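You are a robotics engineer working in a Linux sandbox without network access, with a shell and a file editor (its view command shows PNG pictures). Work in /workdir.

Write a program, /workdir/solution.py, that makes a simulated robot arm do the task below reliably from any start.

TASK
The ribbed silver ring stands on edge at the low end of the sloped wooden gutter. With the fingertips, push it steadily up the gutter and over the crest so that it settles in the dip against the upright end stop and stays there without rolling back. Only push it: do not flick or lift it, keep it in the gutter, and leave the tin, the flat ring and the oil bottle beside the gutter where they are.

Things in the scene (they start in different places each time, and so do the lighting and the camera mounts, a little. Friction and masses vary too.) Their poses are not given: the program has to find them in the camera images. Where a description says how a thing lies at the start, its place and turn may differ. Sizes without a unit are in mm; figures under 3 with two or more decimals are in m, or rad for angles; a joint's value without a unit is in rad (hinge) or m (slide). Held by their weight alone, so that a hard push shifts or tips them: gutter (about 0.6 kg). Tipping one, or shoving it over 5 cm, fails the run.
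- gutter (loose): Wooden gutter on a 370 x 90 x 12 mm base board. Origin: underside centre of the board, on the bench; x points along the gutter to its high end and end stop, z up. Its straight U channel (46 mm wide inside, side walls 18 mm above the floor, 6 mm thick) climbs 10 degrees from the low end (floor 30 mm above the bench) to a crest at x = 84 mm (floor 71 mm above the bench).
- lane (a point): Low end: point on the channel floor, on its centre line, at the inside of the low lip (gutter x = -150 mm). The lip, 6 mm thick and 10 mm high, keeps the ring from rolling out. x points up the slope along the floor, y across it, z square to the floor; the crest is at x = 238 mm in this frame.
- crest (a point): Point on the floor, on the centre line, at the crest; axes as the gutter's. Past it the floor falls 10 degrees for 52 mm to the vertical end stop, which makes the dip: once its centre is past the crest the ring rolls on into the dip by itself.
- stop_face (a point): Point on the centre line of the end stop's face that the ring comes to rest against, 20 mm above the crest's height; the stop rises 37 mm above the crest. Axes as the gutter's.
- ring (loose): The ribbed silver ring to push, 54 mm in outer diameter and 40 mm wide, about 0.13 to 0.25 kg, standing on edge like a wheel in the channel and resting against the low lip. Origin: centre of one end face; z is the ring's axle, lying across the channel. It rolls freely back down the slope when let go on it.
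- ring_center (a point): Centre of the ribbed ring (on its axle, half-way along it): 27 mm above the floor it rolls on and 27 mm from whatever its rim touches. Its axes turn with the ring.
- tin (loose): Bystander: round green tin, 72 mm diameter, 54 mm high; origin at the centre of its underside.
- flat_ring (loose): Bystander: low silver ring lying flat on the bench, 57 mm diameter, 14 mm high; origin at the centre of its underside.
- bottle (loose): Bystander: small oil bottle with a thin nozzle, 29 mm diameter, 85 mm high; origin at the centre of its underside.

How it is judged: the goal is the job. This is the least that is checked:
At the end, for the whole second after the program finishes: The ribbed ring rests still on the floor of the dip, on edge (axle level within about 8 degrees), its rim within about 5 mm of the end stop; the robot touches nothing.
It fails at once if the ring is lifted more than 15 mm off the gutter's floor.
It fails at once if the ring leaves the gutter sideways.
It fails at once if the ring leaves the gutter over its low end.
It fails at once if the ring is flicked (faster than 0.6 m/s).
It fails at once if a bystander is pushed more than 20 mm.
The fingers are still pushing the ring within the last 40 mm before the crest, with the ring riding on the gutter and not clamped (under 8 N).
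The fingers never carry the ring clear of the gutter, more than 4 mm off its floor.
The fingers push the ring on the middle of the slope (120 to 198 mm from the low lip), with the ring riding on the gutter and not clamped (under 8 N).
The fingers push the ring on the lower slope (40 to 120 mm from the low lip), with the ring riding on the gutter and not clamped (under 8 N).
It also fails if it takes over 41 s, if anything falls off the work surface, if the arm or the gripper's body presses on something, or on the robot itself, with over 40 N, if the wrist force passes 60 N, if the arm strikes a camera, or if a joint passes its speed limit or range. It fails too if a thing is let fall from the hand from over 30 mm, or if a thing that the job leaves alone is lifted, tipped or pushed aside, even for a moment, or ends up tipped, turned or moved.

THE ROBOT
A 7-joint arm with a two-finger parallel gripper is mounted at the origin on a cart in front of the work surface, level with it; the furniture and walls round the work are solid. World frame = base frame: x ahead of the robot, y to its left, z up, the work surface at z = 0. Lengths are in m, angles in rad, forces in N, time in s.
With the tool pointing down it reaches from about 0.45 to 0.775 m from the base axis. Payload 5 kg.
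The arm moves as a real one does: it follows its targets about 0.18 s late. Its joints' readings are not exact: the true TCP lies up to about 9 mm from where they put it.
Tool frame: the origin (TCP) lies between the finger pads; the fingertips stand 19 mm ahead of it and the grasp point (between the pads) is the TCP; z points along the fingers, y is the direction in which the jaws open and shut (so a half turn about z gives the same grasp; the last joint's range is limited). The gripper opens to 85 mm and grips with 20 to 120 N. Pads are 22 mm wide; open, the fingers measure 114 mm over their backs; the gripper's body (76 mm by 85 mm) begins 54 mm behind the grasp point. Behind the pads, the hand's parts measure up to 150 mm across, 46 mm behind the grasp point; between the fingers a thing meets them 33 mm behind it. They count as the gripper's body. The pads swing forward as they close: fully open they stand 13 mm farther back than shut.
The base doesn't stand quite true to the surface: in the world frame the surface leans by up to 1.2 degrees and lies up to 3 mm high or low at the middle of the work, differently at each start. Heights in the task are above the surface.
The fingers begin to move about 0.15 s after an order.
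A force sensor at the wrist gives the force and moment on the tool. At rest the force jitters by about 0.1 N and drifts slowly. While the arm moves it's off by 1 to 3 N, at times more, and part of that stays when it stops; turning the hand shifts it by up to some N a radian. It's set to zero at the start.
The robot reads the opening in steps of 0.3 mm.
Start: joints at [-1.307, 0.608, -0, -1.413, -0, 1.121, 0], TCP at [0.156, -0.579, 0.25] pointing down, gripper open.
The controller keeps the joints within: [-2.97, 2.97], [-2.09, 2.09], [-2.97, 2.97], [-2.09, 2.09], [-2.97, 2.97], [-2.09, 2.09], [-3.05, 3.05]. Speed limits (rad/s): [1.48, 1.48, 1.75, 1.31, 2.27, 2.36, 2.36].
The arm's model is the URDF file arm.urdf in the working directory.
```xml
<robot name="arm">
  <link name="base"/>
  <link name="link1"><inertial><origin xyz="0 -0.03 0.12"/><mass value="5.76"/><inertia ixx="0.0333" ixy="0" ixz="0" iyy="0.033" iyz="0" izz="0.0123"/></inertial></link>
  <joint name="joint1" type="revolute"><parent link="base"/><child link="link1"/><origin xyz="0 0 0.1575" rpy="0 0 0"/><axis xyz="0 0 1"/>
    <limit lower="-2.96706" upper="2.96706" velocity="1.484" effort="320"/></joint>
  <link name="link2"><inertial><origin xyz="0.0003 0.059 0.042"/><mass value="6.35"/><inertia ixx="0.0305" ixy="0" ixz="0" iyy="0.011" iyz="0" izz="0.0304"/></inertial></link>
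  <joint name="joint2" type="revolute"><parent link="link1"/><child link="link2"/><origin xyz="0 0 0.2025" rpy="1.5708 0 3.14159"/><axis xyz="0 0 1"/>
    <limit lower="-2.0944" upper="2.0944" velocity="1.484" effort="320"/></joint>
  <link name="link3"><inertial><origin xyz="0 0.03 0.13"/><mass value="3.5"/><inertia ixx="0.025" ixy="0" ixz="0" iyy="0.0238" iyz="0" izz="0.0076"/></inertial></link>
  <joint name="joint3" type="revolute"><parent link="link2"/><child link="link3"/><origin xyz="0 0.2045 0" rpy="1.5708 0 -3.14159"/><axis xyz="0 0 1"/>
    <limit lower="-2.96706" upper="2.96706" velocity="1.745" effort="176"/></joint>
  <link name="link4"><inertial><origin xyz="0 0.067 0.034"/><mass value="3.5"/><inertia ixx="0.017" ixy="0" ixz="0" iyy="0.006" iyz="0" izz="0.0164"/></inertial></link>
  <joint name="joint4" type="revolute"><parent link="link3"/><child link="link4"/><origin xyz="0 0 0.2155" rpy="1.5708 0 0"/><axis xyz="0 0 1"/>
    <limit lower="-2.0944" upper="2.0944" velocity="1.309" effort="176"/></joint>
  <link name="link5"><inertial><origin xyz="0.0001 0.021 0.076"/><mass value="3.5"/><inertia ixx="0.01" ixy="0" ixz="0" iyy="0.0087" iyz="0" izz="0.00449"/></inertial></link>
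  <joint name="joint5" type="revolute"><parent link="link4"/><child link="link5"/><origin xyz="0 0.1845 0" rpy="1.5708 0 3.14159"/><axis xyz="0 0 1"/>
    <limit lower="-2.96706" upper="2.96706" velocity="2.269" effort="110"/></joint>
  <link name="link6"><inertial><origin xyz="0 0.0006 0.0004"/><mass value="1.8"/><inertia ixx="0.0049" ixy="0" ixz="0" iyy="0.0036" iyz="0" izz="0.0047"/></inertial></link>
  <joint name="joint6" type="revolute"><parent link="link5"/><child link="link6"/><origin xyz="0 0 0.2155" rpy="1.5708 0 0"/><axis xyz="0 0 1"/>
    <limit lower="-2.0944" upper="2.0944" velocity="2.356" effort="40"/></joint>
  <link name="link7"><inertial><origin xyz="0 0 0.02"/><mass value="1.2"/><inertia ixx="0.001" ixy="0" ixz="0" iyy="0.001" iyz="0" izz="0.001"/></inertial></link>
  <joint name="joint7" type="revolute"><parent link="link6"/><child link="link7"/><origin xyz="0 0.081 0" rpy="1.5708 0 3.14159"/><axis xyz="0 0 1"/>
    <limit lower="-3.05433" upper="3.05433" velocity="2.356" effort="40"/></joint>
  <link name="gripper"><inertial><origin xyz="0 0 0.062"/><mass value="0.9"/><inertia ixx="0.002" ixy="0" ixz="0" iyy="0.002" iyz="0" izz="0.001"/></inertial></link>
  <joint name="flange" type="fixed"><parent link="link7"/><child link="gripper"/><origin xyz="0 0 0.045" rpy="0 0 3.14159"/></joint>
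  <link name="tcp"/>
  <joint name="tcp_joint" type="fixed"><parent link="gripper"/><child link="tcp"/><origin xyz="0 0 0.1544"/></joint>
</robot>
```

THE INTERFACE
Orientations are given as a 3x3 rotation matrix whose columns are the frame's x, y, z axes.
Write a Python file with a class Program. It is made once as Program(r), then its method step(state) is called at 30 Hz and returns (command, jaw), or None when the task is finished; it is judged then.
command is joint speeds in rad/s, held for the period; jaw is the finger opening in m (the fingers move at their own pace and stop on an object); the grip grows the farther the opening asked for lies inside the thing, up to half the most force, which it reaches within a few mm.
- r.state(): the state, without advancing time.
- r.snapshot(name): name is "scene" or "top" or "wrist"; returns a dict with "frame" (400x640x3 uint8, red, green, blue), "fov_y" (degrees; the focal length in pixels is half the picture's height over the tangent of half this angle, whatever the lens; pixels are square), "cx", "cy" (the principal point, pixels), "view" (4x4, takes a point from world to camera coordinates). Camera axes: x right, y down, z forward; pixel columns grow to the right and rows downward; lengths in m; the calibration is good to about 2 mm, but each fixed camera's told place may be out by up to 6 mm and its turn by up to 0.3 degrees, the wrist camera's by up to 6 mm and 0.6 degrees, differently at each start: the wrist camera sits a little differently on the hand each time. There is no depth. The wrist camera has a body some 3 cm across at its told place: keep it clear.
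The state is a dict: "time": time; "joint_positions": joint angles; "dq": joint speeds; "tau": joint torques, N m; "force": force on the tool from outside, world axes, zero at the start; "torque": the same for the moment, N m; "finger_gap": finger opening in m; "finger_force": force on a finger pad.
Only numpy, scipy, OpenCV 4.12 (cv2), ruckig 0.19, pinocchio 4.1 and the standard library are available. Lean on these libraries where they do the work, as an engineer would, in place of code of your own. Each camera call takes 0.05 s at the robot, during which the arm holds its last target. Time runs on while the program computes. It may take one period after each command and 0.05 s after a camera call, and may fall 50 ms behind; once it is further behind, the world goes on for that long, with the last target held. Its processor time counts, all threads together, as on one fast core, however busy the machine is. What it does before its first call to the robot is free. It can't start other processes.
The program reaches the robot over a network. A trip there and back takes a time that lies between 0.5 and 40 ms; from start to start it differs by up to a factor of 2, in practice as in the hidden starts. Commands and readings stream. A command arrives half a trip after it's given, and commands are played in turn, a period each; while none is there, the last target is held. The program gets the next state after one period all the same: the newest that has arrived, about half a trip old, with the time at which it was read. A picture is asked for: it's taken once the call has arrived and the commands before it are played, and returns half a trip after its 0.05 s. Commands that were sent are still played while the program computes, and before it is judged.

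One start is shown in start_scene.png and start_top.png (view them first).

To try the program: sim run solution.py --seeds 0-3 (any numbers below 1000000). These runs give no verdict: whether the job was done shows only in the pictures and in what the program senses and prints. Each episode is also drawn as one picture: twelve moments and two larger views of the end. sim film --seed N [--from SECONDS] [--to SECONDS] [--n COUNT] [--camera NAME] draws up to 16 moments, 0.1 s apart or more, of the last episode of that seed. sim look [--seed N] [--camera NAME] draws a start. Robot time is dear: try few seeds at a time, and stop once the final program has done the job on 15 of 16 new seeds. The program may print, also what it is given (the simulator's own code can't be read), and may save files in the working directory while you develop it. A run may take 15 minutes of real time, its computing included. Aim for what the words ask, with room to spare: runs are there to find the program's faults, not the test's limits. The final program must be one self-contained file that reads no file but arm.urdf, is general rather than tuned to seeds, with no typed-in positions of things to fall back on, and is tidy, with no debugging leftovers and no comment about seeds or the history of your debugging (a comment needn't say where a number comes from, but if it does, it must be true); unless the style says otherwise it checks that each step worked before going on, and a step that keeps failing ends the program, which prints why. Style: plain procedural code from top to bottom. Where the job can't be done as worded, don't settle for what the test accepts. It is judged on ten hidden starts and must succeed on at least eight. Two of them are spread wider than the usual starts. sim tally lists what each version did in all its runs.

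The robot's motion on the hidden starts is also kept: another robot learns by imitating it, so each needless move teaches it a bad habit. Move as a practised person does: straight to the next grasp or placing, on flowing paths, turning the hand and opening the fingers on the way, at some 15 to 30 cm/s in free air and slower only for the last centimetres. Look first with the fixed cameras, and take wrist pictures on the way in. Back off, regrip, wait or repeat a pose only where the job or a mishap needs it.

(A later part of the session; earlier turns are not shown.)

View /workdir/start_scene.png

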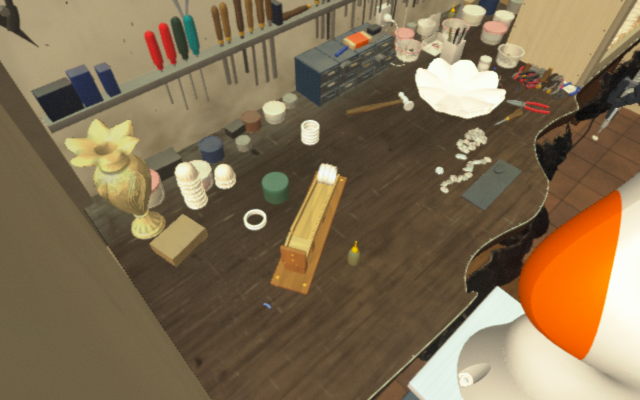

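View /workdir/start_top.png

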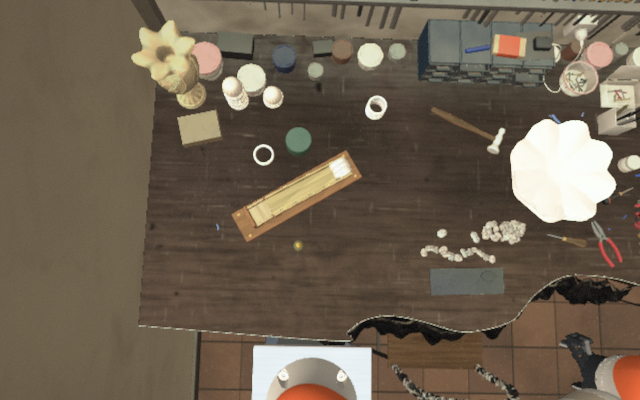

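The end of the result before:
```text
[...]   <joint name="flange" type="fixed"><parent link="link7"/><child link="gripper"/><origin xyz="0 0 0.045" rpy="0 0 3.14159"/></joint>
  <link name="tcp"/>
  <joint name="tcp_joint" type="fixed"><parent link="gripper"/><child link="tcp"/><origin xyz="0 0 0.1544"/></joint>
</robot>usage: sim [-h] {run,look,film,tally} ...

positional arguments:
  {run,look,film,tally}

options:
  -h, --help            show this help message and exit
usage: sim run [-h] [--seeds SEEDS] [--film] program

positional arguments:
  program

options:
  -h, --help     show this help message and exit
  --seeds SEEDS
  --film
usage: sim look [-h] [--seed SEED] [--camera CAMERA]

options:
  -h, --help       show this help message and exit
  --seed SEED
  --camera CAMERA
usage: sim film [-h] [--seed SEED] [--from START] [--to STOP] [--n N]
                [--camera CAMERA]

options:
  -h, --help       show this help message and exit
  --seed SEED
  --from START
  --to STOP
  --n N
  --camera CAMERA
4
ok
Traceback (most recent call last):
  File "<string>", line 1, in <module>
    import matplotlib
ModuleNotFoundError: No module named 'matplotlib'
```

```bash
cd /workdir; for s in 1 2 3; do sim look --seed $s --camera top; done; sim look --seed 1 --camera wrist; sim look --seed 1; ls pics; sim tally
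```

```text
picture: /workdir/pics/look_1.png
picture: /workdir/pics/look_2.png
picture: /workdir/pics/look_3.png
picture: /workdir/pics/look_4.png
picture: /workdir/pics/look_5.png
look_1.png
look_2.png
look_3.png
look_4.png
look_5.png
no runs yet
```

```bash
cd /workdir; for s in 4 5 6 7 8 9 10 11 12; do sim look --seed $s --camera top; done; python3 -c "
import cv2,numpy as np
ims=[cv2.imread(f'pics/look_{i}.png') for i in [1,2,3]+list(range(6,15))]
print([i.shape for i in ims])
cv2.imwrite('m.png',np.vstack([np.hstack(ims[i:i+3]) for i in range(0,12,3)]))"
```

View /workdir/m.png

View /workdir/pics/look_4.png

View /workdir/pics/look_5.png

```text
picture: /workdir/pics/look_6.png
picture: /workdir/pics/look_7.png
picture: /workdir/pics/look_8.png
picture: /workdir/pics/look_9.png
picture: /workdir/pics/look_10.png
picture: /workdir/pics/look_11.png
picture: /workdir/pics/look_12.png
picture: /workdir/pics/look_13.png
picture: /workdir/pics/look_14.png
[(400, 640, 3), (400, 640, 3), (400, 640, 3), (400, 640, 3), (400, 640, 3), (400, 640, 3), (400, 640, 3), (400, 640, 3), (400, 640, 3), (400, 640, 3), (400, 640, 3), (400, 640, 3)]
```

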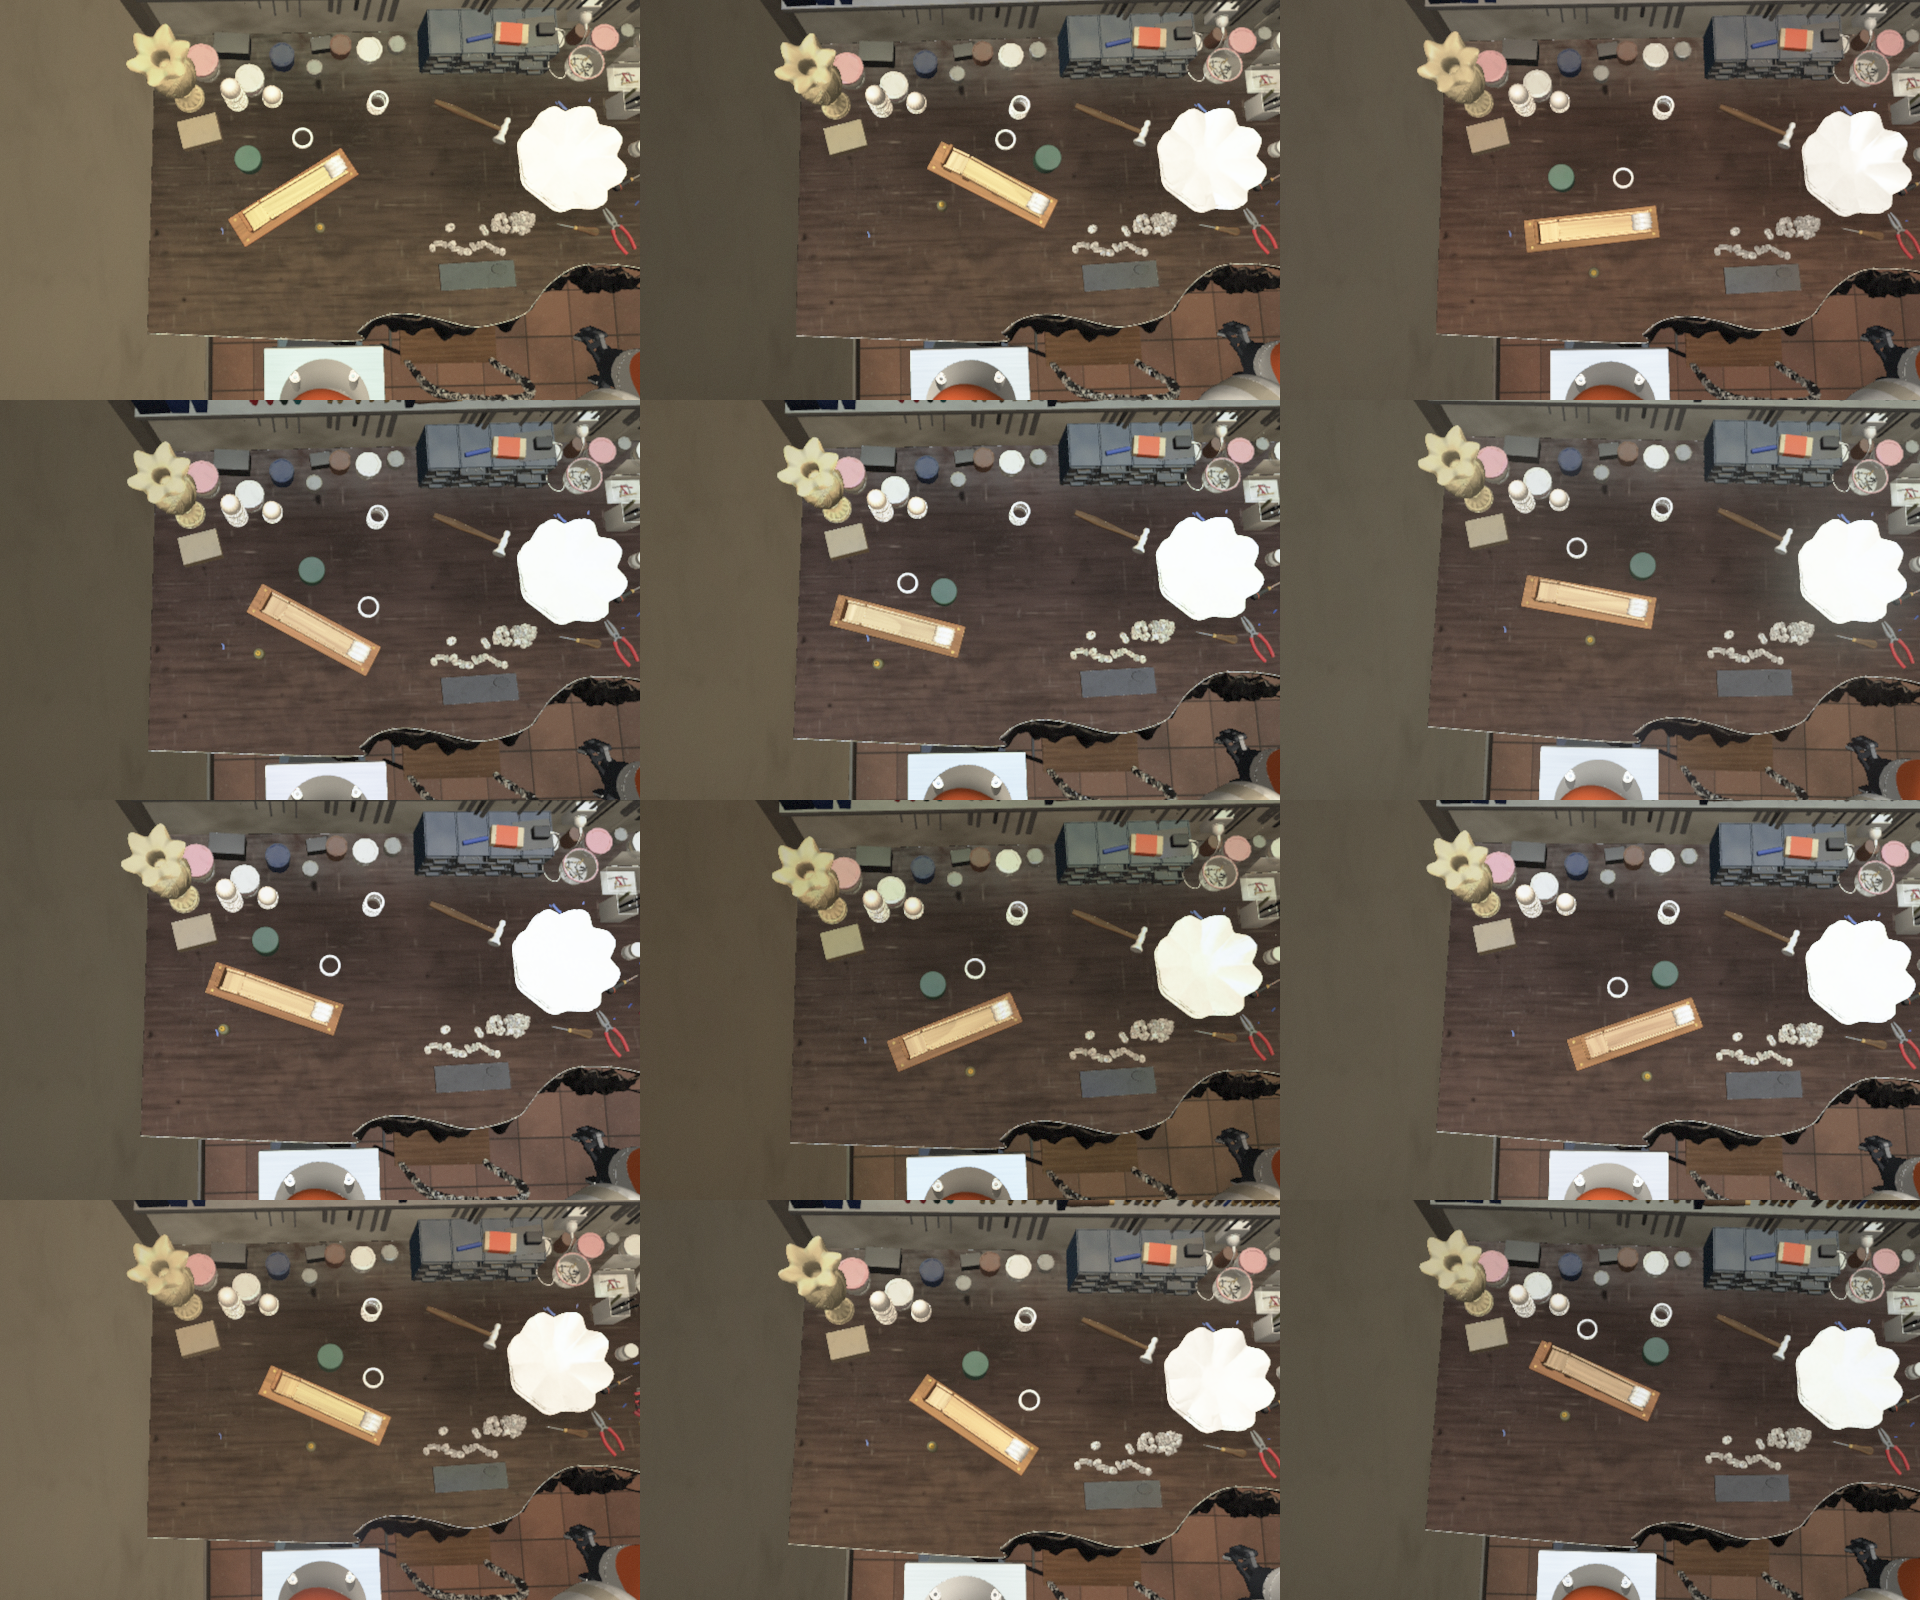

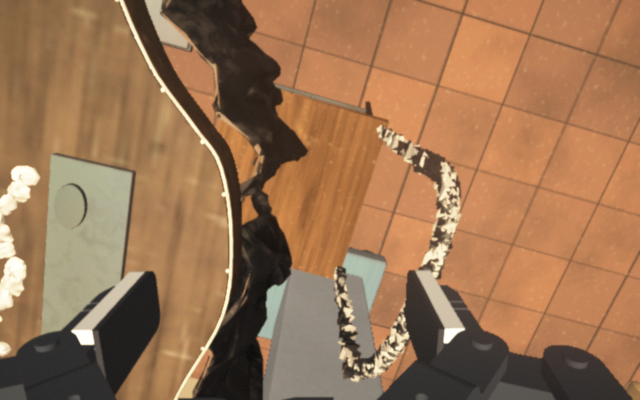

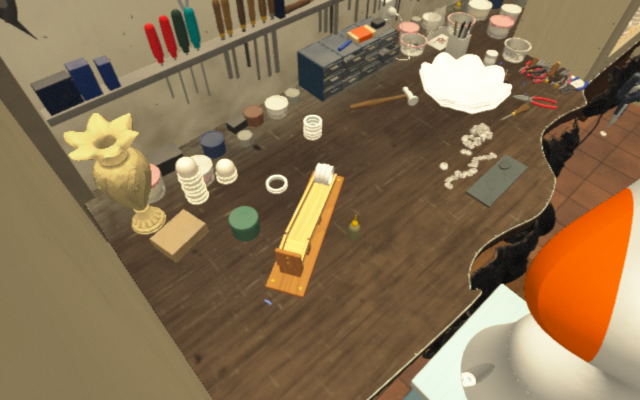

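```bash
cd /workdir; mkdir -p d; cat > snap.py <<'E'
import numpy as np, pickle, os
class Program:
    def __init__(s,r):
        d={n:r.snapshot(n) for n in ("top","scene","wrist")}
        d['state']=r.state()
        k=len([f for f in os.listdir('d') if f.startswith('snap')])
        pickle.dump(d,open(f'd/snap{k}.pkl','wb'))
        np.set_printoptions(precision=4,suppress=True)
        for n in ("top","scene","wrist"):
            print(n,{k:v for k,v in d[n].items() if k not in('frame','view')}); print(np.linalg.inv(d[n]['view']))
        print(d['state'])
    def step(s,st): return None
E
sim run snap.py --seeds 1-2; ls d pics
```

```text
seed 1: ran (1.47 s)
  peaks (forces smoothed over 0.04 s; joint_speed as a share of its limit): {'wrist_N': 0.03, 'joint_speed': 0.0}
  printed:
    top {'fov_y': 43.38376918016692, 'cx': 315.84804973535614, 'cy': 200.97501961612844}
    [[-0.0191 -0.9937  0.11    0.3859]
     [-0.9998  0.0183 -0.0078  0.0301]
     [ 0.0057 -0.1101 -0.9939  1.3802]
     [ 0.      0.      0.      1.    ]]
    scene {'fov_y': 52.64031238539911, 'cx': 316.17420466415564, 'cy': 197.66810805655902}
    [[-0.6608 -0.5934  0.4596  0.1236]
     [-0.7505  0.5163 -0.4125  0.4411]
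     [ 0.0075 -0.6175 -0.7865  0.8447]
     [ 0.      0.      0.      1.    ]]
    wrist {'fov_y': 51.57074600882623, 'cx': 318.54032203710824, 'cy': 196.60514201736848}
    [[-0.9653 -0.2508 -0.0725  0.1662]
     [-0.2611  0.9294  0.2607 -0.6485]
     [ 0.002   0.2706 -0.9627  0.3751]
     [ 0.      0.      0.      1.    ]]
    {'time': 0.175, 'joint_positions': array([-1.307 ,  0.6078,  0.    , -1.4132, -0.    ,  1.1206, -0.    ]), 'dq': array([-0.    ,  0.    , -0.0012,  0.0004, -0.0001, -0.0016, -0.0007]), 'tau': array([  1.0046, -58.0172,   0.0673,  23.7467,  -0.5557,   0.035 ,
             0.023 ]), 'force': array([ 0.0225, -0.0574, -0.093 ]), 'torque': array([ 0.0054,  0.0033, -0.0118]), 'finger_force': 0.0, 'finger_gap': 0.08539999999999999}
seed 2: ran (1.47 s)
  peaks (forces smoothed over 0.04 s; joint_speed as a share of its limit): {'wrist_N': 0.03, 'joint_speed': 0.0}
  printed:
    top {'fov_y': 43.38376918016692, 'cx': 315.84804973535614, 'cy': 200.97501961612844}
    [[-0.0291 -0.9882  0.1502  0.3444]
     [-0.9994  0.0319  0.0164  0.0016]
     [-0.021  -0.1497 -0.9885  1.4048]
     [ 0.      0.      0.      1.    ]]
    scene {'fov_y': 52.64031238539911, 'cx': 316.17420466415564, 'cy': 197.66810805655902}
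    [[-0.6732 -0.5762  0.4634  0.0858]
     [-0.7393  0.5354 -0.4084  0.4097]
     [-0.0128 -0.6175 -0.7865  0.8472]
     [ 0.      0.      0.      1.    ]]
    wrist {'fov_y': 51.57074600882623, 'cx': 318.54032203710824, 'cy': 196.60514201736848}
    [[-0.9653 -0.2508 -0.0725  0.1662]
     [-0.2611  0.9294  0.2607 -0.6485]
     [ 0.002   0.2706 -0.9627  0.3751]
     [ 0.      0.      0.      1.    ]]
    {'time': 0.175, 'joint_positions': array([-1.307 ,  0.6078,  0.    , -1.4131, -0.    ,  1.1206, -0.    ]), 'dq': array([-0.001 ,  0.0034, -0.0003, -0.0017,  0.0022, -0.0028,  0.    ]), 'tau': array([ -0.3716, -57.6543,  -0.6381,  23.9459,  -0.5791,  -0.0049,
            -0.0777]), 'force': array([-0.0146, -0.1634,  0.0935]), 'torque': array([-0.0003,  0.0057, -0.0062]), 'finger_force': 0.0, 'finger_gap': 0.08539999999999999}
2 run
d:
snap0.pkl
snap1.pkl

pics:
look_1.png
look_10.png
look_11.png
look_12.png
look_13.png
look_14.png
look_2.png
look_3.png
look_4.png
look_5.png
look_6.png
look_7.png
look_8.png
look_9.png
```

```bash
cd /workdir; cat > t.py <<'E'
import numpy as np, pickle, cv2, pinocchio as pin
np.set_printoptions(precision=4,suppress=True)
m=pin.buildModelFromUrdf('arm.urdf');dt=m.createData()
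d=pickle.load(open('d/snap0.pkl','rb'))
pin.framesForwardKinematics(m,dt,d['state']['joint_positions'])
T=dt.oMf[m.getFrameId('tcp')].homogeneous
print(T); print(np.linalg.inv(T)@np.linalg.inv(d['wrist']['view']))
d2=pickle.load(open('d/snap1.pkl','rb'))
def c(im,x,y): return cv2.resize(im[y:y+160,x:x+160,::-1],None,fx=5,fy=5,interpolation=cv2.INTER_CUBIC)
cv2.imwrite('m.png',np.vstack([np.hstack([c(d['top']['frame'],215,120),c(d['scene']['frame'],230,150)]),np.hstack([c(d2['top']['frame'],270,110),c(d2['scene']['frame'],270,110)])]))
E
python3 t.py
```

View /workdir/m.png

```text
[[ 0.2608 -0.9654  0.      0.1565]
 [-0.9654 -0.2608 -0.     -0.5793]
 [ 0.     -0.     -1.      0.2503]
 [ 0.      0.      0.      1.    ]]
[[ 0.0003 -0.9627 -0.2707  0.0694]
 [ 1.     -0.0003  0.002   0.0086]
 [-0.002  -0.2707  0.9627 -0.1248]
 [ 0.      0.      0.      1.    ]]
```

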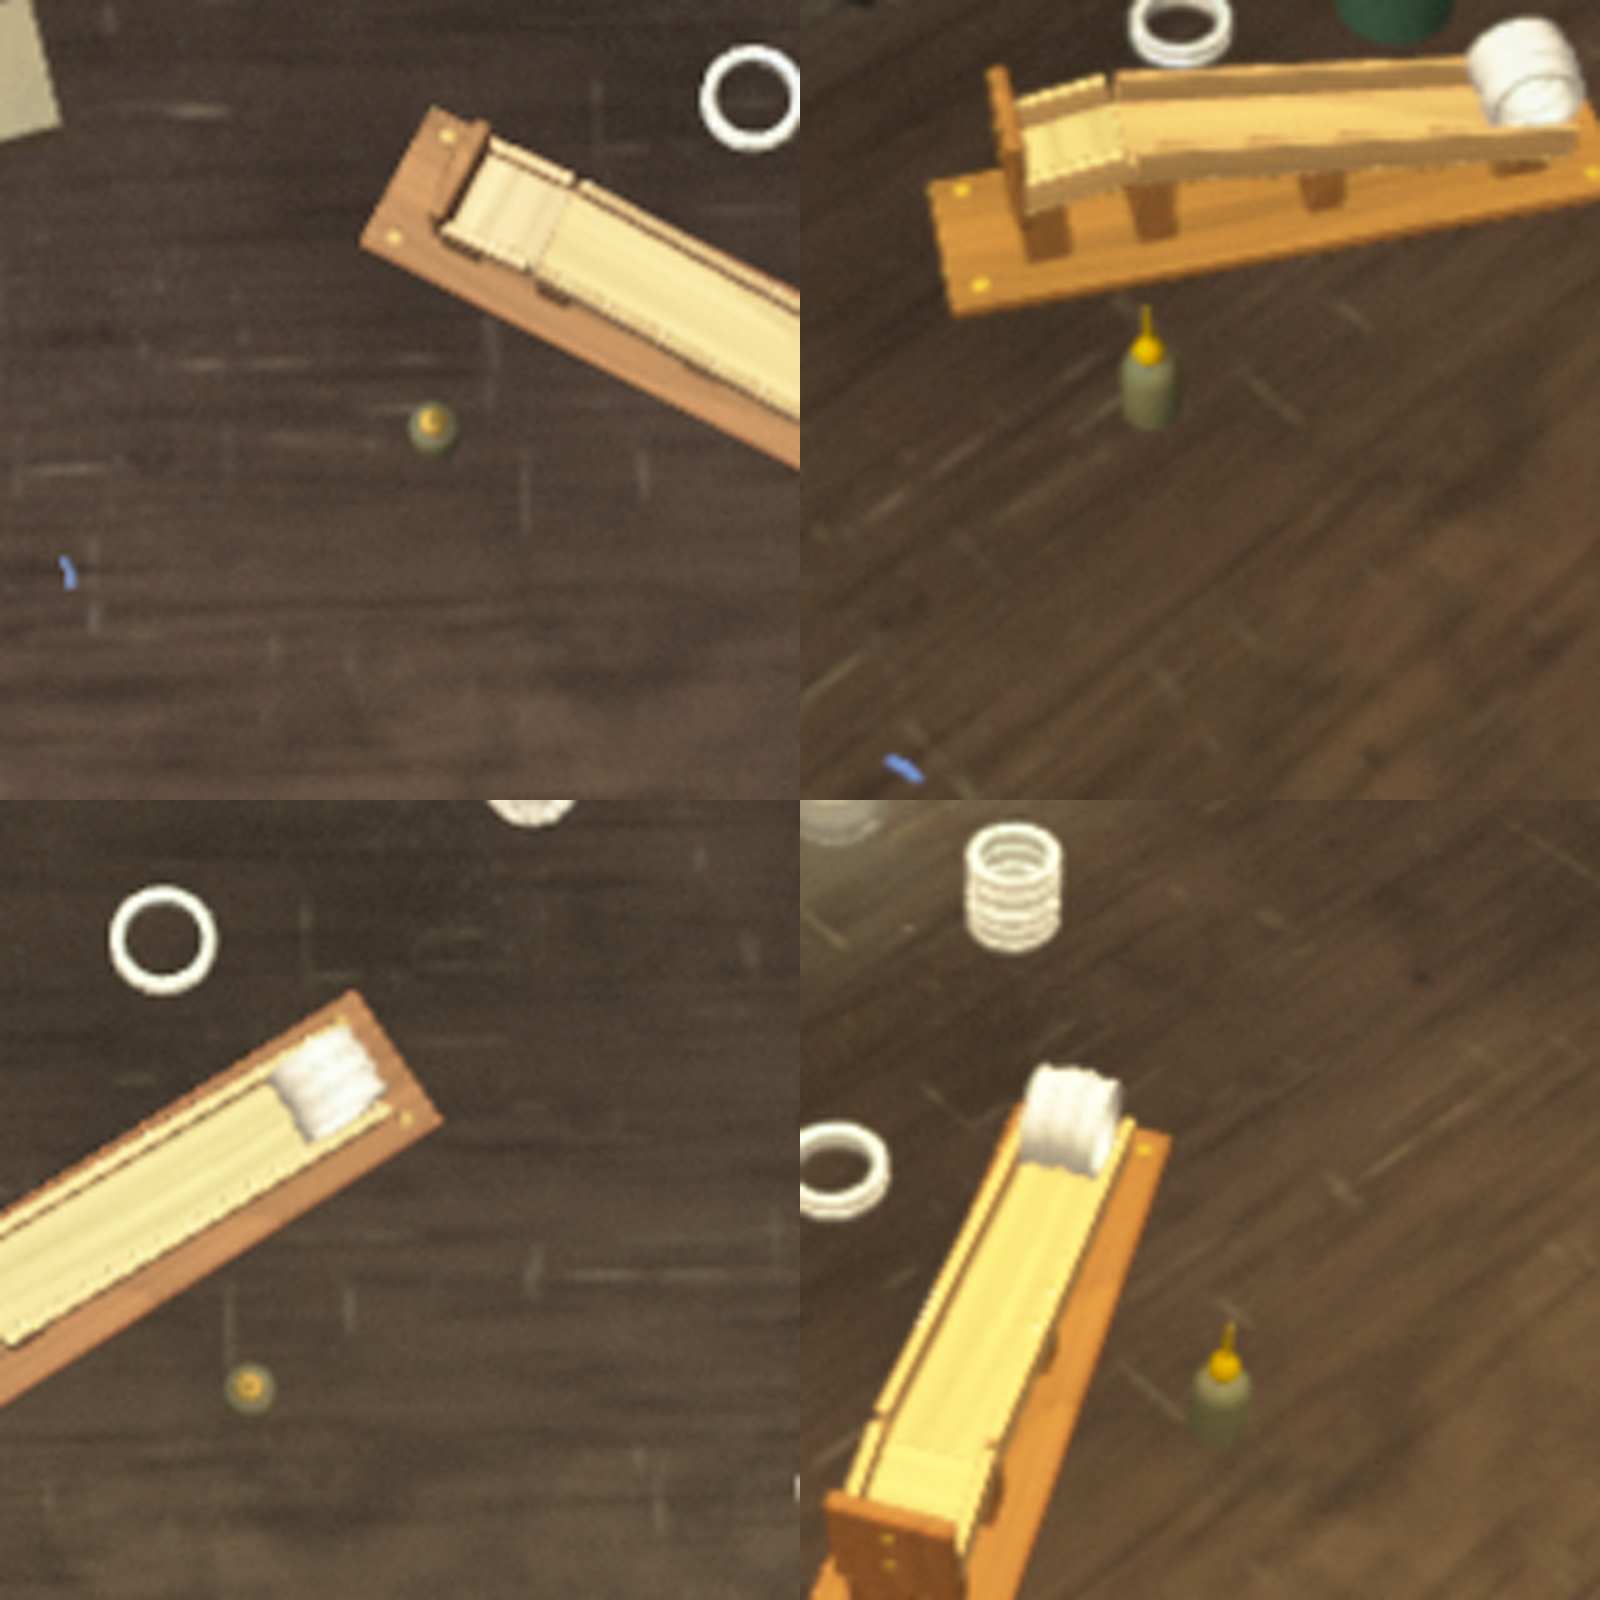

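```bash
cd /workdir; mkdir -p L; for s in $(seq 1 24); do for c in wrist top; do f=$(sim look --seed $s --camera $c | awk '{print $2}'); mv $f L/${c}_$s.png; done; done; python3 -c "
import cv2,numpy as np
rows=[]
for s in range(1,7):
    im=cv2.imread(f'L/wrist_{s}.png')
    rows.append(np.hstack([cv2.resize(im[240:380,x:x+140],None,fx=3.4,fy=3.4,interpolation=cv2.INTER_CUBIC) for x in (60,370)]))
cv2.imwrite('m.png',np.vstack([np.hstack(rows[i:i+2]) for i in (0,2,4)]))"
```

View /workdir/m.png

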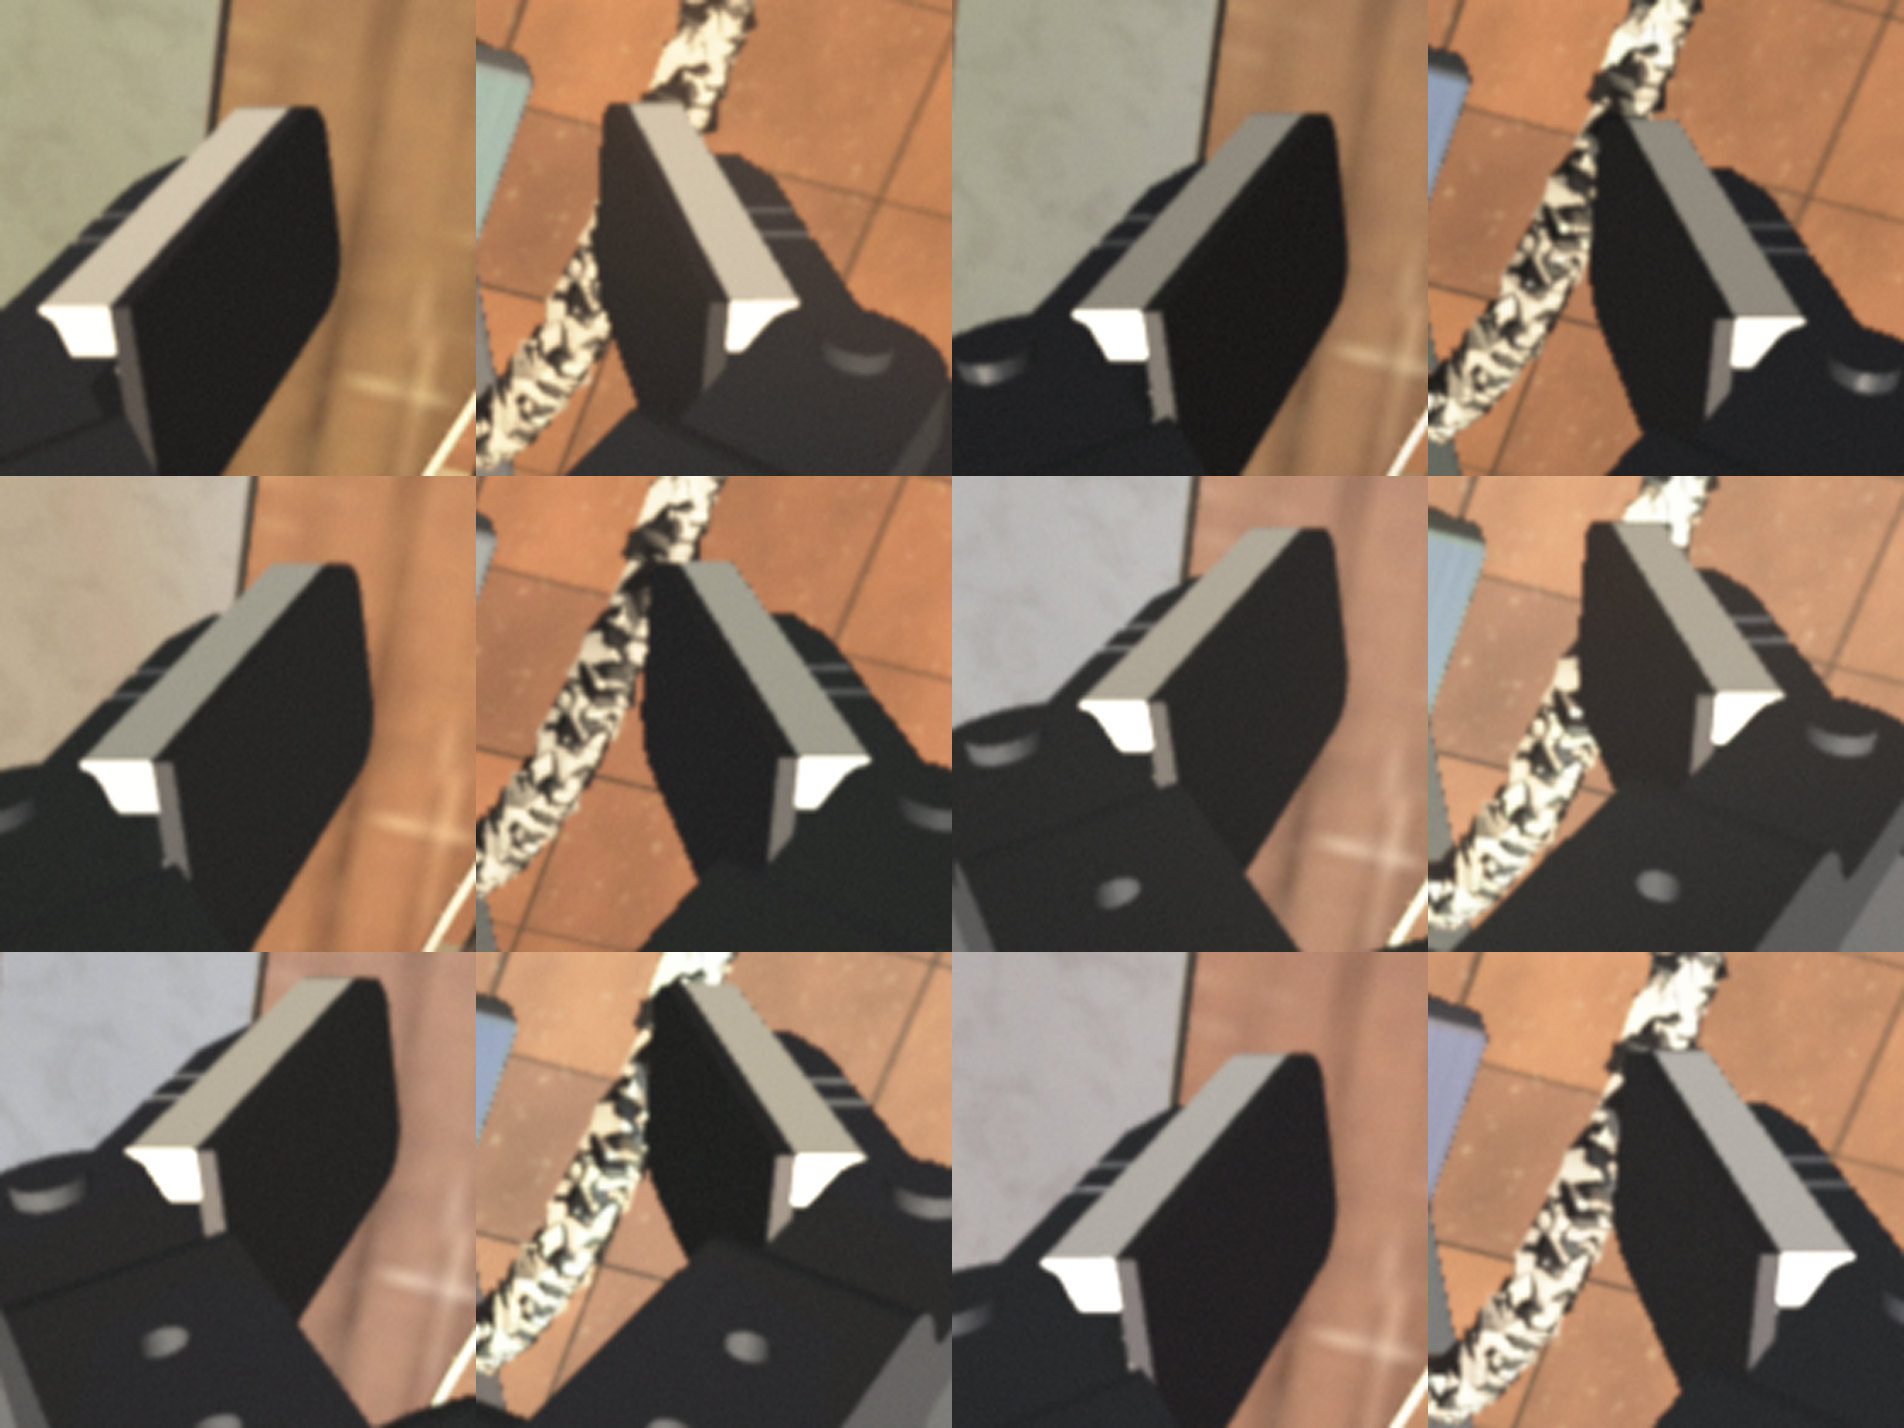

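```bash
cd /workdir; for s in $(seq 25 60); do for c in wrist top; do f=$(sim look --seed $s --camera $c | awk '{print $2}'); mv $f L/${c}_$s.png; done; done
cat > t.py <<'E'
import numpy as np, pickle, cv2, pinocchio as pin
np.set_printoptions(precision=4,suppress=True,linewidth=200)
m=pin.buildModelFromUrdf('arm.urdf');dt=m.createData()
d=pickle.load(open('d/snap0.pkl','rb'))
pin.framesForwardKinematics(m,dt,d['state']['joint_positions'])
T=dt.oMf[m.getFrameId('tcp')].homogeneous
w=d['wrist']; C=np.linalg.inv(w['view']@T); f=200/np.tan(np.radians(w['fov_y']/2))
A=[]
for s in range(1,61):
    im=cv2.imread(f'L/wrist_{s}.png'); g=im.min(2)
    n,l,st,c=cv2.connectedComponentsWithStats(cv2.morphologyEx((g>225).astype('u1'),cv2.MORPH_OPEN,np.ones((3,3))))
    o=[]
    for p in ((90,333),(457,333)):
        k=[i for i in range(1,n) if np.linalg.norm(c[i]-p)<40 and st[i,4]>40]
        o+= [*c[k[0]],st[k[0],4],len(k),np.median(g[l==k[0]]), g[int(c[k[0]][1])-12,int(c[k[0]][0])]] if k else [np.nan]*6
    A.append(o); print(s,np.round(o,1))
A=np.array(A);M=np.nanmean(A,0);print(M,np.nanstd(A,0))
for u,v in (M[:2],M[6:8]):
    r=C[:3,:3]@[(u-w['cx'])/f,(v-w['cy'])/f,1]
    for z in (-.0335,-.0315,-.0295): print(C[:3,3]+r*(z-C[2,3])/r[2])
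E
python3 t.py
```

```text
1 [ 84.3 336.  209.    1.  253.  171.  449.8 334.  135.    1.  253.  170. ]
2 [108.3 337.2 218.    1.  255.  123.  465.7 339.2 148.    1.  254.  125. ]
3 [ 97.1 330.3 223.    1.  254.  140.  470.5 328.5 162.    1.  254.  141. ]
4 [110.2 312.1 207.    1.  255.  150.  459.7 309.1 143.    1.  255.  150. ]
5 [110.7 304.2 208.    1.  255.  155.  469.7 304.7 180.    1.  255.  158. ]
6 [ 99.9 336.7 257.    1.  255.  163.  480.4 334.1 215.    1.  255.  165. ]
7 [ 91.6 329.4 236.    1.  255.  134.  460.3 326.5 170.    1.  255.  135. ]
8 [ 91.2 332.  211.    1.  255.  133.  458.1 333.2 158.    1.  255.  133. ]
9 [107.5 329.3 235.    1.  255.  155.  477.9 329.  205.    1.  255.  155. ]
10 [ 94.5 331.6 178.    1.  249.  153.  446.2 328.9 119.    1.  249.  157. ]
11 [114.  335.6 185.    1.  255.  149.  467.2 336.3 157.    1.  254.  151. ]
12 [ 91.  327.1 240.    1.  255.  137.  470.9 325.8 185.    1.  255.  142. ]
13 [108.2 332.  208.    1.  255.  160.  481.2 332.8 186.    1.  255.  161. ]
14 [107.  337.5 174.    1.  250.  130.  472.1 336.1 140.    1.  248.  128. ]
15 [ 70.6 329.9 269.    1.  255.  158.  449.1 328.4 160.    1.  255.  158. ]
16 [ 91.9 342.4 234.    1.  255.  142.  464.6 343.4 168.    1.  255.  141. ]
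17 [ 87.1 320.1 217.    1.  254.  145.  467.9 321.7 173.    1.  254.  148. ]
18 [ 98.4 346.  207.    1.  250.  120.  474.1 347.4 164.    1.  252.  121. ]
19 [ 90.  330.  214.    1.  255.  160.  453.4 331.4 163.    1.  255.  163. ]
20 [ 97.5 328.9 223.    1.  246.  225.  459.7 300.7 914.    1.  227.  227. ]
21 [ 97.3 321.7 253.    1.  255.  192.  468.3 321.5 182.    1.  255.  195. ]
22 [109.3 329.9 201.    1.  255.  141.  465.  327.5 173.    1.  255.  143. ]
23 [ 94.1 340.1 218.    1.  255.  132.  474.8 340.7 184.    1.  253.  134. ]
24 [ 85.2 306.4 236.    1.  255.  149.  446.6 303.2 157.    1.  255.  154. ]
25 [ 87.1 338.  211.    1.  254.  153.  451.5 334.3 159.    1.  255.  156. ]
26 [ 96.1 343.3 233.    1.  255.  153.  462.8 343.7 195.    1.  255.  154. ]
27 [119.1 319.8 188.    1.  255.  191.  476.  319.5 163.    1.  255.  191. ]
28 [ 94.2 312.  200.    1.  254.  155.  452.3 311.9 128.    1.  254.  158. ]
29 [ 99.4 345.5 190.    1.  250.  125.  470.7 341.5 159.    1.  251.  129. ]
30 [  nan   nan   nan   nan   nan   nan 452.8 304.6 944.    1.  229.  229. ]
31 [115.7 313.2 205.    1.  255.  149.  484.1 316.6 166.    1.  255.  151. ]
32 [ 93.  328.  251.    1.  255.  138.  467.2 329.6 189.    1.  255.  141. ]
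33 [102.  303.2 203.    1.  255.  198.  467.5 304.3 148.    1.  254.  200. ]
34 [ 91.6 339.4 236.    1.  255.  171.  455.  338.7 169.    1.  255.  174. ]
35 [116.2 330.4 166.    1.  254.  109.  463.8 327.2 142.    1.  254.  112. ]
36 [115.4 318.1 213.    1.  255.  167.  471.5 316.6 180.    1.  255.  170. ]
37 [103.8 322.8 198.    1.  255.  139.  453.9 323.  148.    1.  255.  144. ]
38 [104.  338.3 223.    1.  255.  107.  471.8 338.9 184.    1.  255.  111. ]
39 [110.7 317.3 219.    1.  255.  148.  476.9 315.7 180.    1.  255.  150. ]
40 [ 95.8 319.6 205.    1.  255.  146.  444.5 315.9 139.    1.  255.  145. ]
41 [ 89.5 322.5 230.    1.  255.  145.  472.  322.6 167.    1.  255.  145. ]
42 [ 91.  330.  217.    1.  255.  145.  456.  327.6 170.    1.  255.  146. ]
43 [ 96.2 312.3 224.    1.  255.  149.  467.7 313.5 168.    1.  255.  150. ]
44 [ 76.8 335.1 221.    1.  253.  176.  454.8 334.4 161.    1.  254.  181. ]
45 [104.4 331.  197.    1.  254.  140.  459.9 331.8 130.    1.  253.  144. ]
46 [ 97.2 315.3 223.    1.  255.  132.  465.8 312.3 151.    1.  255.  135. ]
47 [104.2 307.9 186.    1.  255.  148.  456.5 307.8 134.    1.  255.  151. ]
48 [ 88.3 303.4 221.    1.  255.  163.  450.3 303.  140.    1.  255.  165. ]
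49 [107.6 317.9 193.    1.  255.  128.  476.1 315.7 165.    1.  255.  125. ]
50 [111.6 324.8 199.    1.  255.  146.  478.7 325.7 176.    1.  255.  148. ]
51 [103.5 311.2 216.    1.  255.  147.  453.3 309.3 161.    1.  255.  148. ]
52 [110.2 328.4 168.    1.  254.  178.  456.7 327.1 141.    1.  253.  180. ]
53 [103.2 314.9 193.    1.  254.  171.  459.7 314.1 143.    1.  254.  170. ]
54 [ 97.4 317.3 213.    1.  255.  158.  448.9 316.9 149.    1.  255.  162. ]
55 [ 85.2 321.5 242.    1.  255.  136.  465.6 320.5 164.    1.  255.  139. ]
56 [110.8 307.1 207.    1.  255.  217.  471.9 307.5 174.    1.  255.  218. ]
57 [ 89.5 322.7 255.    1.  255.  151.  472.  322.7 182.    1.  255.  155. ]
58 [ 90.4 316.  194.    1.  252.  166.  457.8 313.3 141.    1.  253.  171. ]
59 [ 97.  315.6 242.    1.  255.  174.  459.4 313.5 165.    1.  255.  175. ]
60 [115.1 306.2 216.    1.  255.  175.  478.8 307.6 179.    1.  255.  179. ]
[ 99.1465 324.6908 214.5593   1.     254.2373 152.7288 463.9529 323.2168 188.25     1.     253.45   155.95  ] [ 10.3524  11.4014  21.9176   0.       1.7596  22.4309  10.0136  11.9884 138.8768   0.       4.9242  24.2449]
[ 0.0104 -0.0462 -0.0335]
[ 0.0091 -0.0474 -0.0315]
[ 0.0078 -0.0486 -0.0295]
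[ 0.0108  0.0453 -0.0335]
[ 0.0095  0.0461 -0.0315]
[ 0.0082  0.0469 -0.0295]
```

```bash
cd /workdir; cat > base.py <<'E'
import cv2
import numpy as np
import pinocchio as pin
from scipy.spatial.transform import Rotation

SLOPE = np.radians(10)
def pose(position=(0, 0, 0), turn=(0, 0, 0)):
    T = np.eye(4)
    T[:3, :3] = pin.exp3(np.asarray(turn, float))
    T[:3, 3] = position
    return T
def apply(T, points):
    return np.asarray(points) @ T[:3, :3].T + T[:3, 3]
def focal(shot):
    return shot["frame"].shape[0] / 2 / np.tan(np.radians(shot["fov_y"]) / 2)
def project(shot, points):
    return focal(shot) * points[..., :2] / points[..., 2:] + (shot["cx"], shot["cy"])
def on_plane(shot, pixels, height):
    camera = np.linalg.inv(shot["view"])
    rays = np.c_[(pixels - (shot["cx"], shot["cy"])) / focal(shot), np.ones(len(pixels))] @ camera[:3, :3].T
    return (camera[:3, 3] + rays * (height - camera[2, 3]) / rays[:, 2:])[:, :2]

def find_gutter(shot):
    image = cv2.GaussianBlur(shot["frame"], (3, 3), 0)
    red, blue = image[..., 0], image[..., 2]
    best, best_error = None, 1.0
    for level in range(90, 200, 15):
        mask = cv2.morphologyEx((red > level).astype(np.uint8), cv2.MORPH_OPEN, cv2.getStructuringElement(cv2.MORPH_ELLIPSE,(7,7)))
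        for outline in cv2.findContours(mask, cv2.RETR_LIST, cv2.CHAIN_APPROX_SIMPLE)[0]:
            if not 2000 < cv2.contourArea(outline) < 9000:
                continue
            flat = on_plane(shot, outline[:, 0].astype(float), 0.012).astype(np.float32)
            centre, size, angle = cv2.minAreaRect(flat)
            fill = cv2.contourArea(flat) / (size[0] * size[1])
            error = np.linalg.norm([(max(size) - .37) / 0.04, (min(size) - .09) / 0.02, (1 - fill) / 0.25])
            if error < best_error:
                yaw = np.radians(angle if size[0] > size[1] else angle + 90)
                best, best_error = pose((*centre, 0), (0, 0, yaw)), error
    if best is None: return None,None,None
    options=[best, best@pose(turn=(0,0,np.pi))]
    wh=[]
    for G in options:
        u,v=project(shot,apply(shot['view']@G,[-.134,0,.060])).round().astype(int)
        wh.append(blue[v-4:v+5,u-4:u+5].mean())
    return options[int(np.argmax(wh))],best_error,sorted(wh)
E
cat > t.py <<'E'
from base import *
import pickle,time
d=pickle.load(open('d/snap0.pkl','rb'))['top']
for s in range(1,61):
    d['frame']=cv2.imread(f'L/top_{s}.png')[...,::-1].copy()
    t=time.time();G,e,wh=find_gutter(d);t=time.time()-t
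    if G is None: print(s,'none');continue
    w=apply(G,[-.19-.3*np.sin(.47),0,.05+.3*np.cos(.47)]); w2=apply(G,[.07-.3*np.sin(.47),0,.15+.3*np.cos(.47)])
    print(s,G[:2,3].round(3),round(np.degrees(np.arctan2(G[1,0],G[0,0]))),round(e,2),np.round(wh),round(t,3),'wrist dist',np.linalg.norm(w-[0,0,.36]).round(3),np.linalg.norm(w2-[0,0,.36]).round(3))
E
python3 t.py
```

```text
1 [0.571 0.088] 121 0.23 [135. 219.] 0.035 wrist dist 0.765 0.609
2 [ 0.602 -0.077] 60 0.27 [131. 237.] 0.009 wrist dist 0.572 0.588
3 [0.479 0.04 ] 95 0.21 [128. 227.] 0.009 wrist dist 0.582 0.489
4 [0.478 0.036] 60 0.27 [132. 240.] 0.01 wrist dist 0.403 0.449
5 [0.492 0.191] 74 0.19 [128. 245.] 0.008 wrist dist 0.422 0.495
6 [0.555 0.046] 78 0.22 [126. 238.] 0.008 wrist dist 0.56 0.545
7 [0.569 0.143] 69 0.43 [128. 241.] 0.009 wrist dist 0.484 0.554
8 [0.472 0.032] 110 0.19 [109. 216.] 0.008 wrist dist 0.646 0.499
9 [ 0.463 -0.08 ] 107 0.19 [127. 243.] 0.009 wrist dist 0.684 0.506
10 [0.545 0.002] 65 0.18 [106. 216.] 0.009 wrist dist 0.502 0.523
11 [ 0.491 -0.021] 54 0.27 [131. 237.] 0.009 wrist dist 0.416 0.462
12 [0.617 0.029] 64 0.26 [ 96. 229.] 0.009 wrist dist 0.542 0.591
13 [0.488 0.032] 72 0.29 [116. 227.] 0.008 wrist dist 0.48 0.472
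14 [0.524 0.022] 115 0.22 [124. 225.] 0.01 wrist dist 0.719 0.557
15 [0.521 0.113] 56 0.26 [137. 241.] 0.008 wrist dist 0.378 0.491
16 [ 0.527 -0.093] 77 0.18 [139. 243.] 0.009 wrist dist 0.616 0.539
17 [0.564 0.031] 80 0.34 [120. 222.] 0.008 wrist dist 0.585 0.557
18 [0.506 0.074] 59 0.17 [ 98. 225.] 0.008 wrist dist 0.399 0.476
19 [0.525 0.195] 58 0.21 [101. 226.] 0.008 wrist dist 0.365 0.513
20 [0.442 0.072] 91 0.21 [109. 205.] 0.008 wrist dist 0.516 0.447
21 [0.596 0.054] 58 0.24 [117. 244.] 0.009 wrist dist 0.477 0.563
22 [ 0.516 -0.02 ] 98 0.19 [133. 243.] 0.009 wrist dist 0.66 0.535
23 [0.64  0.009] 59 0.34 [104. 232.] 0.008 wrist dist 0.546 0.61
24 [ 0.506 -0.126] 88 0.17 [120. 230.] 0.007 wrist dist 0.673 0.543
25 [ 0.536 -0.091] 77 0.21 [139. 240.] 0.008 wrist dist 0.621 0.548
26 [ 0.474 -0.051] 104 0.22 [117. 238.] 0.009 wrist dist 0.663 0.506
27 [0.53  0.054] 74 0.19 [116. 237.] 0.008 wrist dist 0.515 0.516
28 [0.588 0.035] 56 0.32 [114. 231.] 0.007 wrist dist 0.473 0.555
29 [0.522 0.044] 72 0.23 [117. 227.] 0.008 wrist dist 0.498 0.505
30 [0.637 0.092] 93 0.39 [115. 228.] 0.008 wrist dist 0.698 0.644
31 [ 0.581 -0.166] 86 0.29 [112. 236.] 0.008 wrist dist 0.743 0.623
32 [0.509 0.124] 76 0.28 [108. 235.] 0.008 wrist dist 0.472 0.5
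33 [0.466 0.126] 71 0.2 [128. 239.] 0.008 wrist dist 0.407 0.453
34 [0.557 0.062] 101 0.28 [122. 217.] 0.008 wrist dist 0.67 0.572
35 [0.49 0.1 ] 120 0.18 [113. 232.] 0.008 wrist dist 0.677 0.527
36 [ 0.481 -0.039] 82 0.2 [133. 243.] 0.008 wrist dist 0.567 0.487
37 [ 0.497 -0.06 ] 102 0.2 [120. 234.] 0.008 wrist dist 0.68 0.528
38 [ 0.533 -0.007] 98 0.26 [148. 245.] 0.007 wrist dist 0.666 0.55
39 [0.534 0.081] 75 0.25 [116. 240.] 0.008 wrist dist 0.51 0.521
40 [0.557 0.019] 56 0.29 [127. 237.] 0.009 wrist dist 0.451 0.524
41 [0.47  0.182] 111 0.29 [108. 207.] 0.008 wrist dist 0.601 0.511
42 [ 0.523 -0.1  ] 101 0.19 [126. 237.] 0.007 wrist dist 0.72 0.563
43 [ 0.518 -0.147] 114 0.2 [118. 225.] 0.008 wrist dist 0.787 0.585
44 [ 0.58  -0.106] 122 0.15 [120. 226.] 0.009 wrist dist 0.846 0.638
45 [0.421 0.082] 111 0.21 [111. 222.] 0.008 wrist dist 0.584 0.449
46 [ 0.499 -0.068] 98 0.21 [123. 223.] 0.008 wrist dist 0.669 0.528
47 [0.545 0.168] 62 0.25 [138. 237.] 0.007 wrist dist 0.411 0.528
48 [0.51 0.01] 103 0.19 [117. 232.] 0.008 wrist dist 0.661 0.531
49 [0.436 0.118] 95 0.26 [111. 227.] 0.007 wrist dist 0.512 0.449
50 [0.541 0.058] 121 0.19 [104. 230.] 0.008 wrist dist 0.744 0.578
51 [0.543 0.006] 67 0.27 [133. 248.] 0.008 wrist dist 0.513 0.524
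52 [0.613 0.053] 53 0.25 [126. 230.] 0.009 wrist dist 0.47 0.577
53 [0.567 0.146] 118 0.31 [ 99. 213.] 0.008 wrist dist 0.736 0.608
54 [ 0.548 -0.052] 93 0.19 [105. 225.] 0.008 wrist dist 0.683 0.567
55 [0.583 0.05 ] 70 0.37 [120. 238.] 0.008 wrist dist 0.539 0.564
56 [ 0.482 -0.065] 106 0.2 [131. 225.] 0.008 wrist dist 0.686 0.52
57 [ 0.553 -0.002] 77 0.26 [113. 234.] 0.009 wrist dist 0.577 0.545
58 [0.513 0.106] 67 0.21 [104. 215.] 0.009 wrist dist 0.433 0.492
59 [0.563 0.095] 80 0.26 [112. 246.] 0.011 wrist dist 0.557 0.555
60 [0.546 0.007] 122 0.18 [127. 229.] 0.008 wrist dist 0.77 0.586
```

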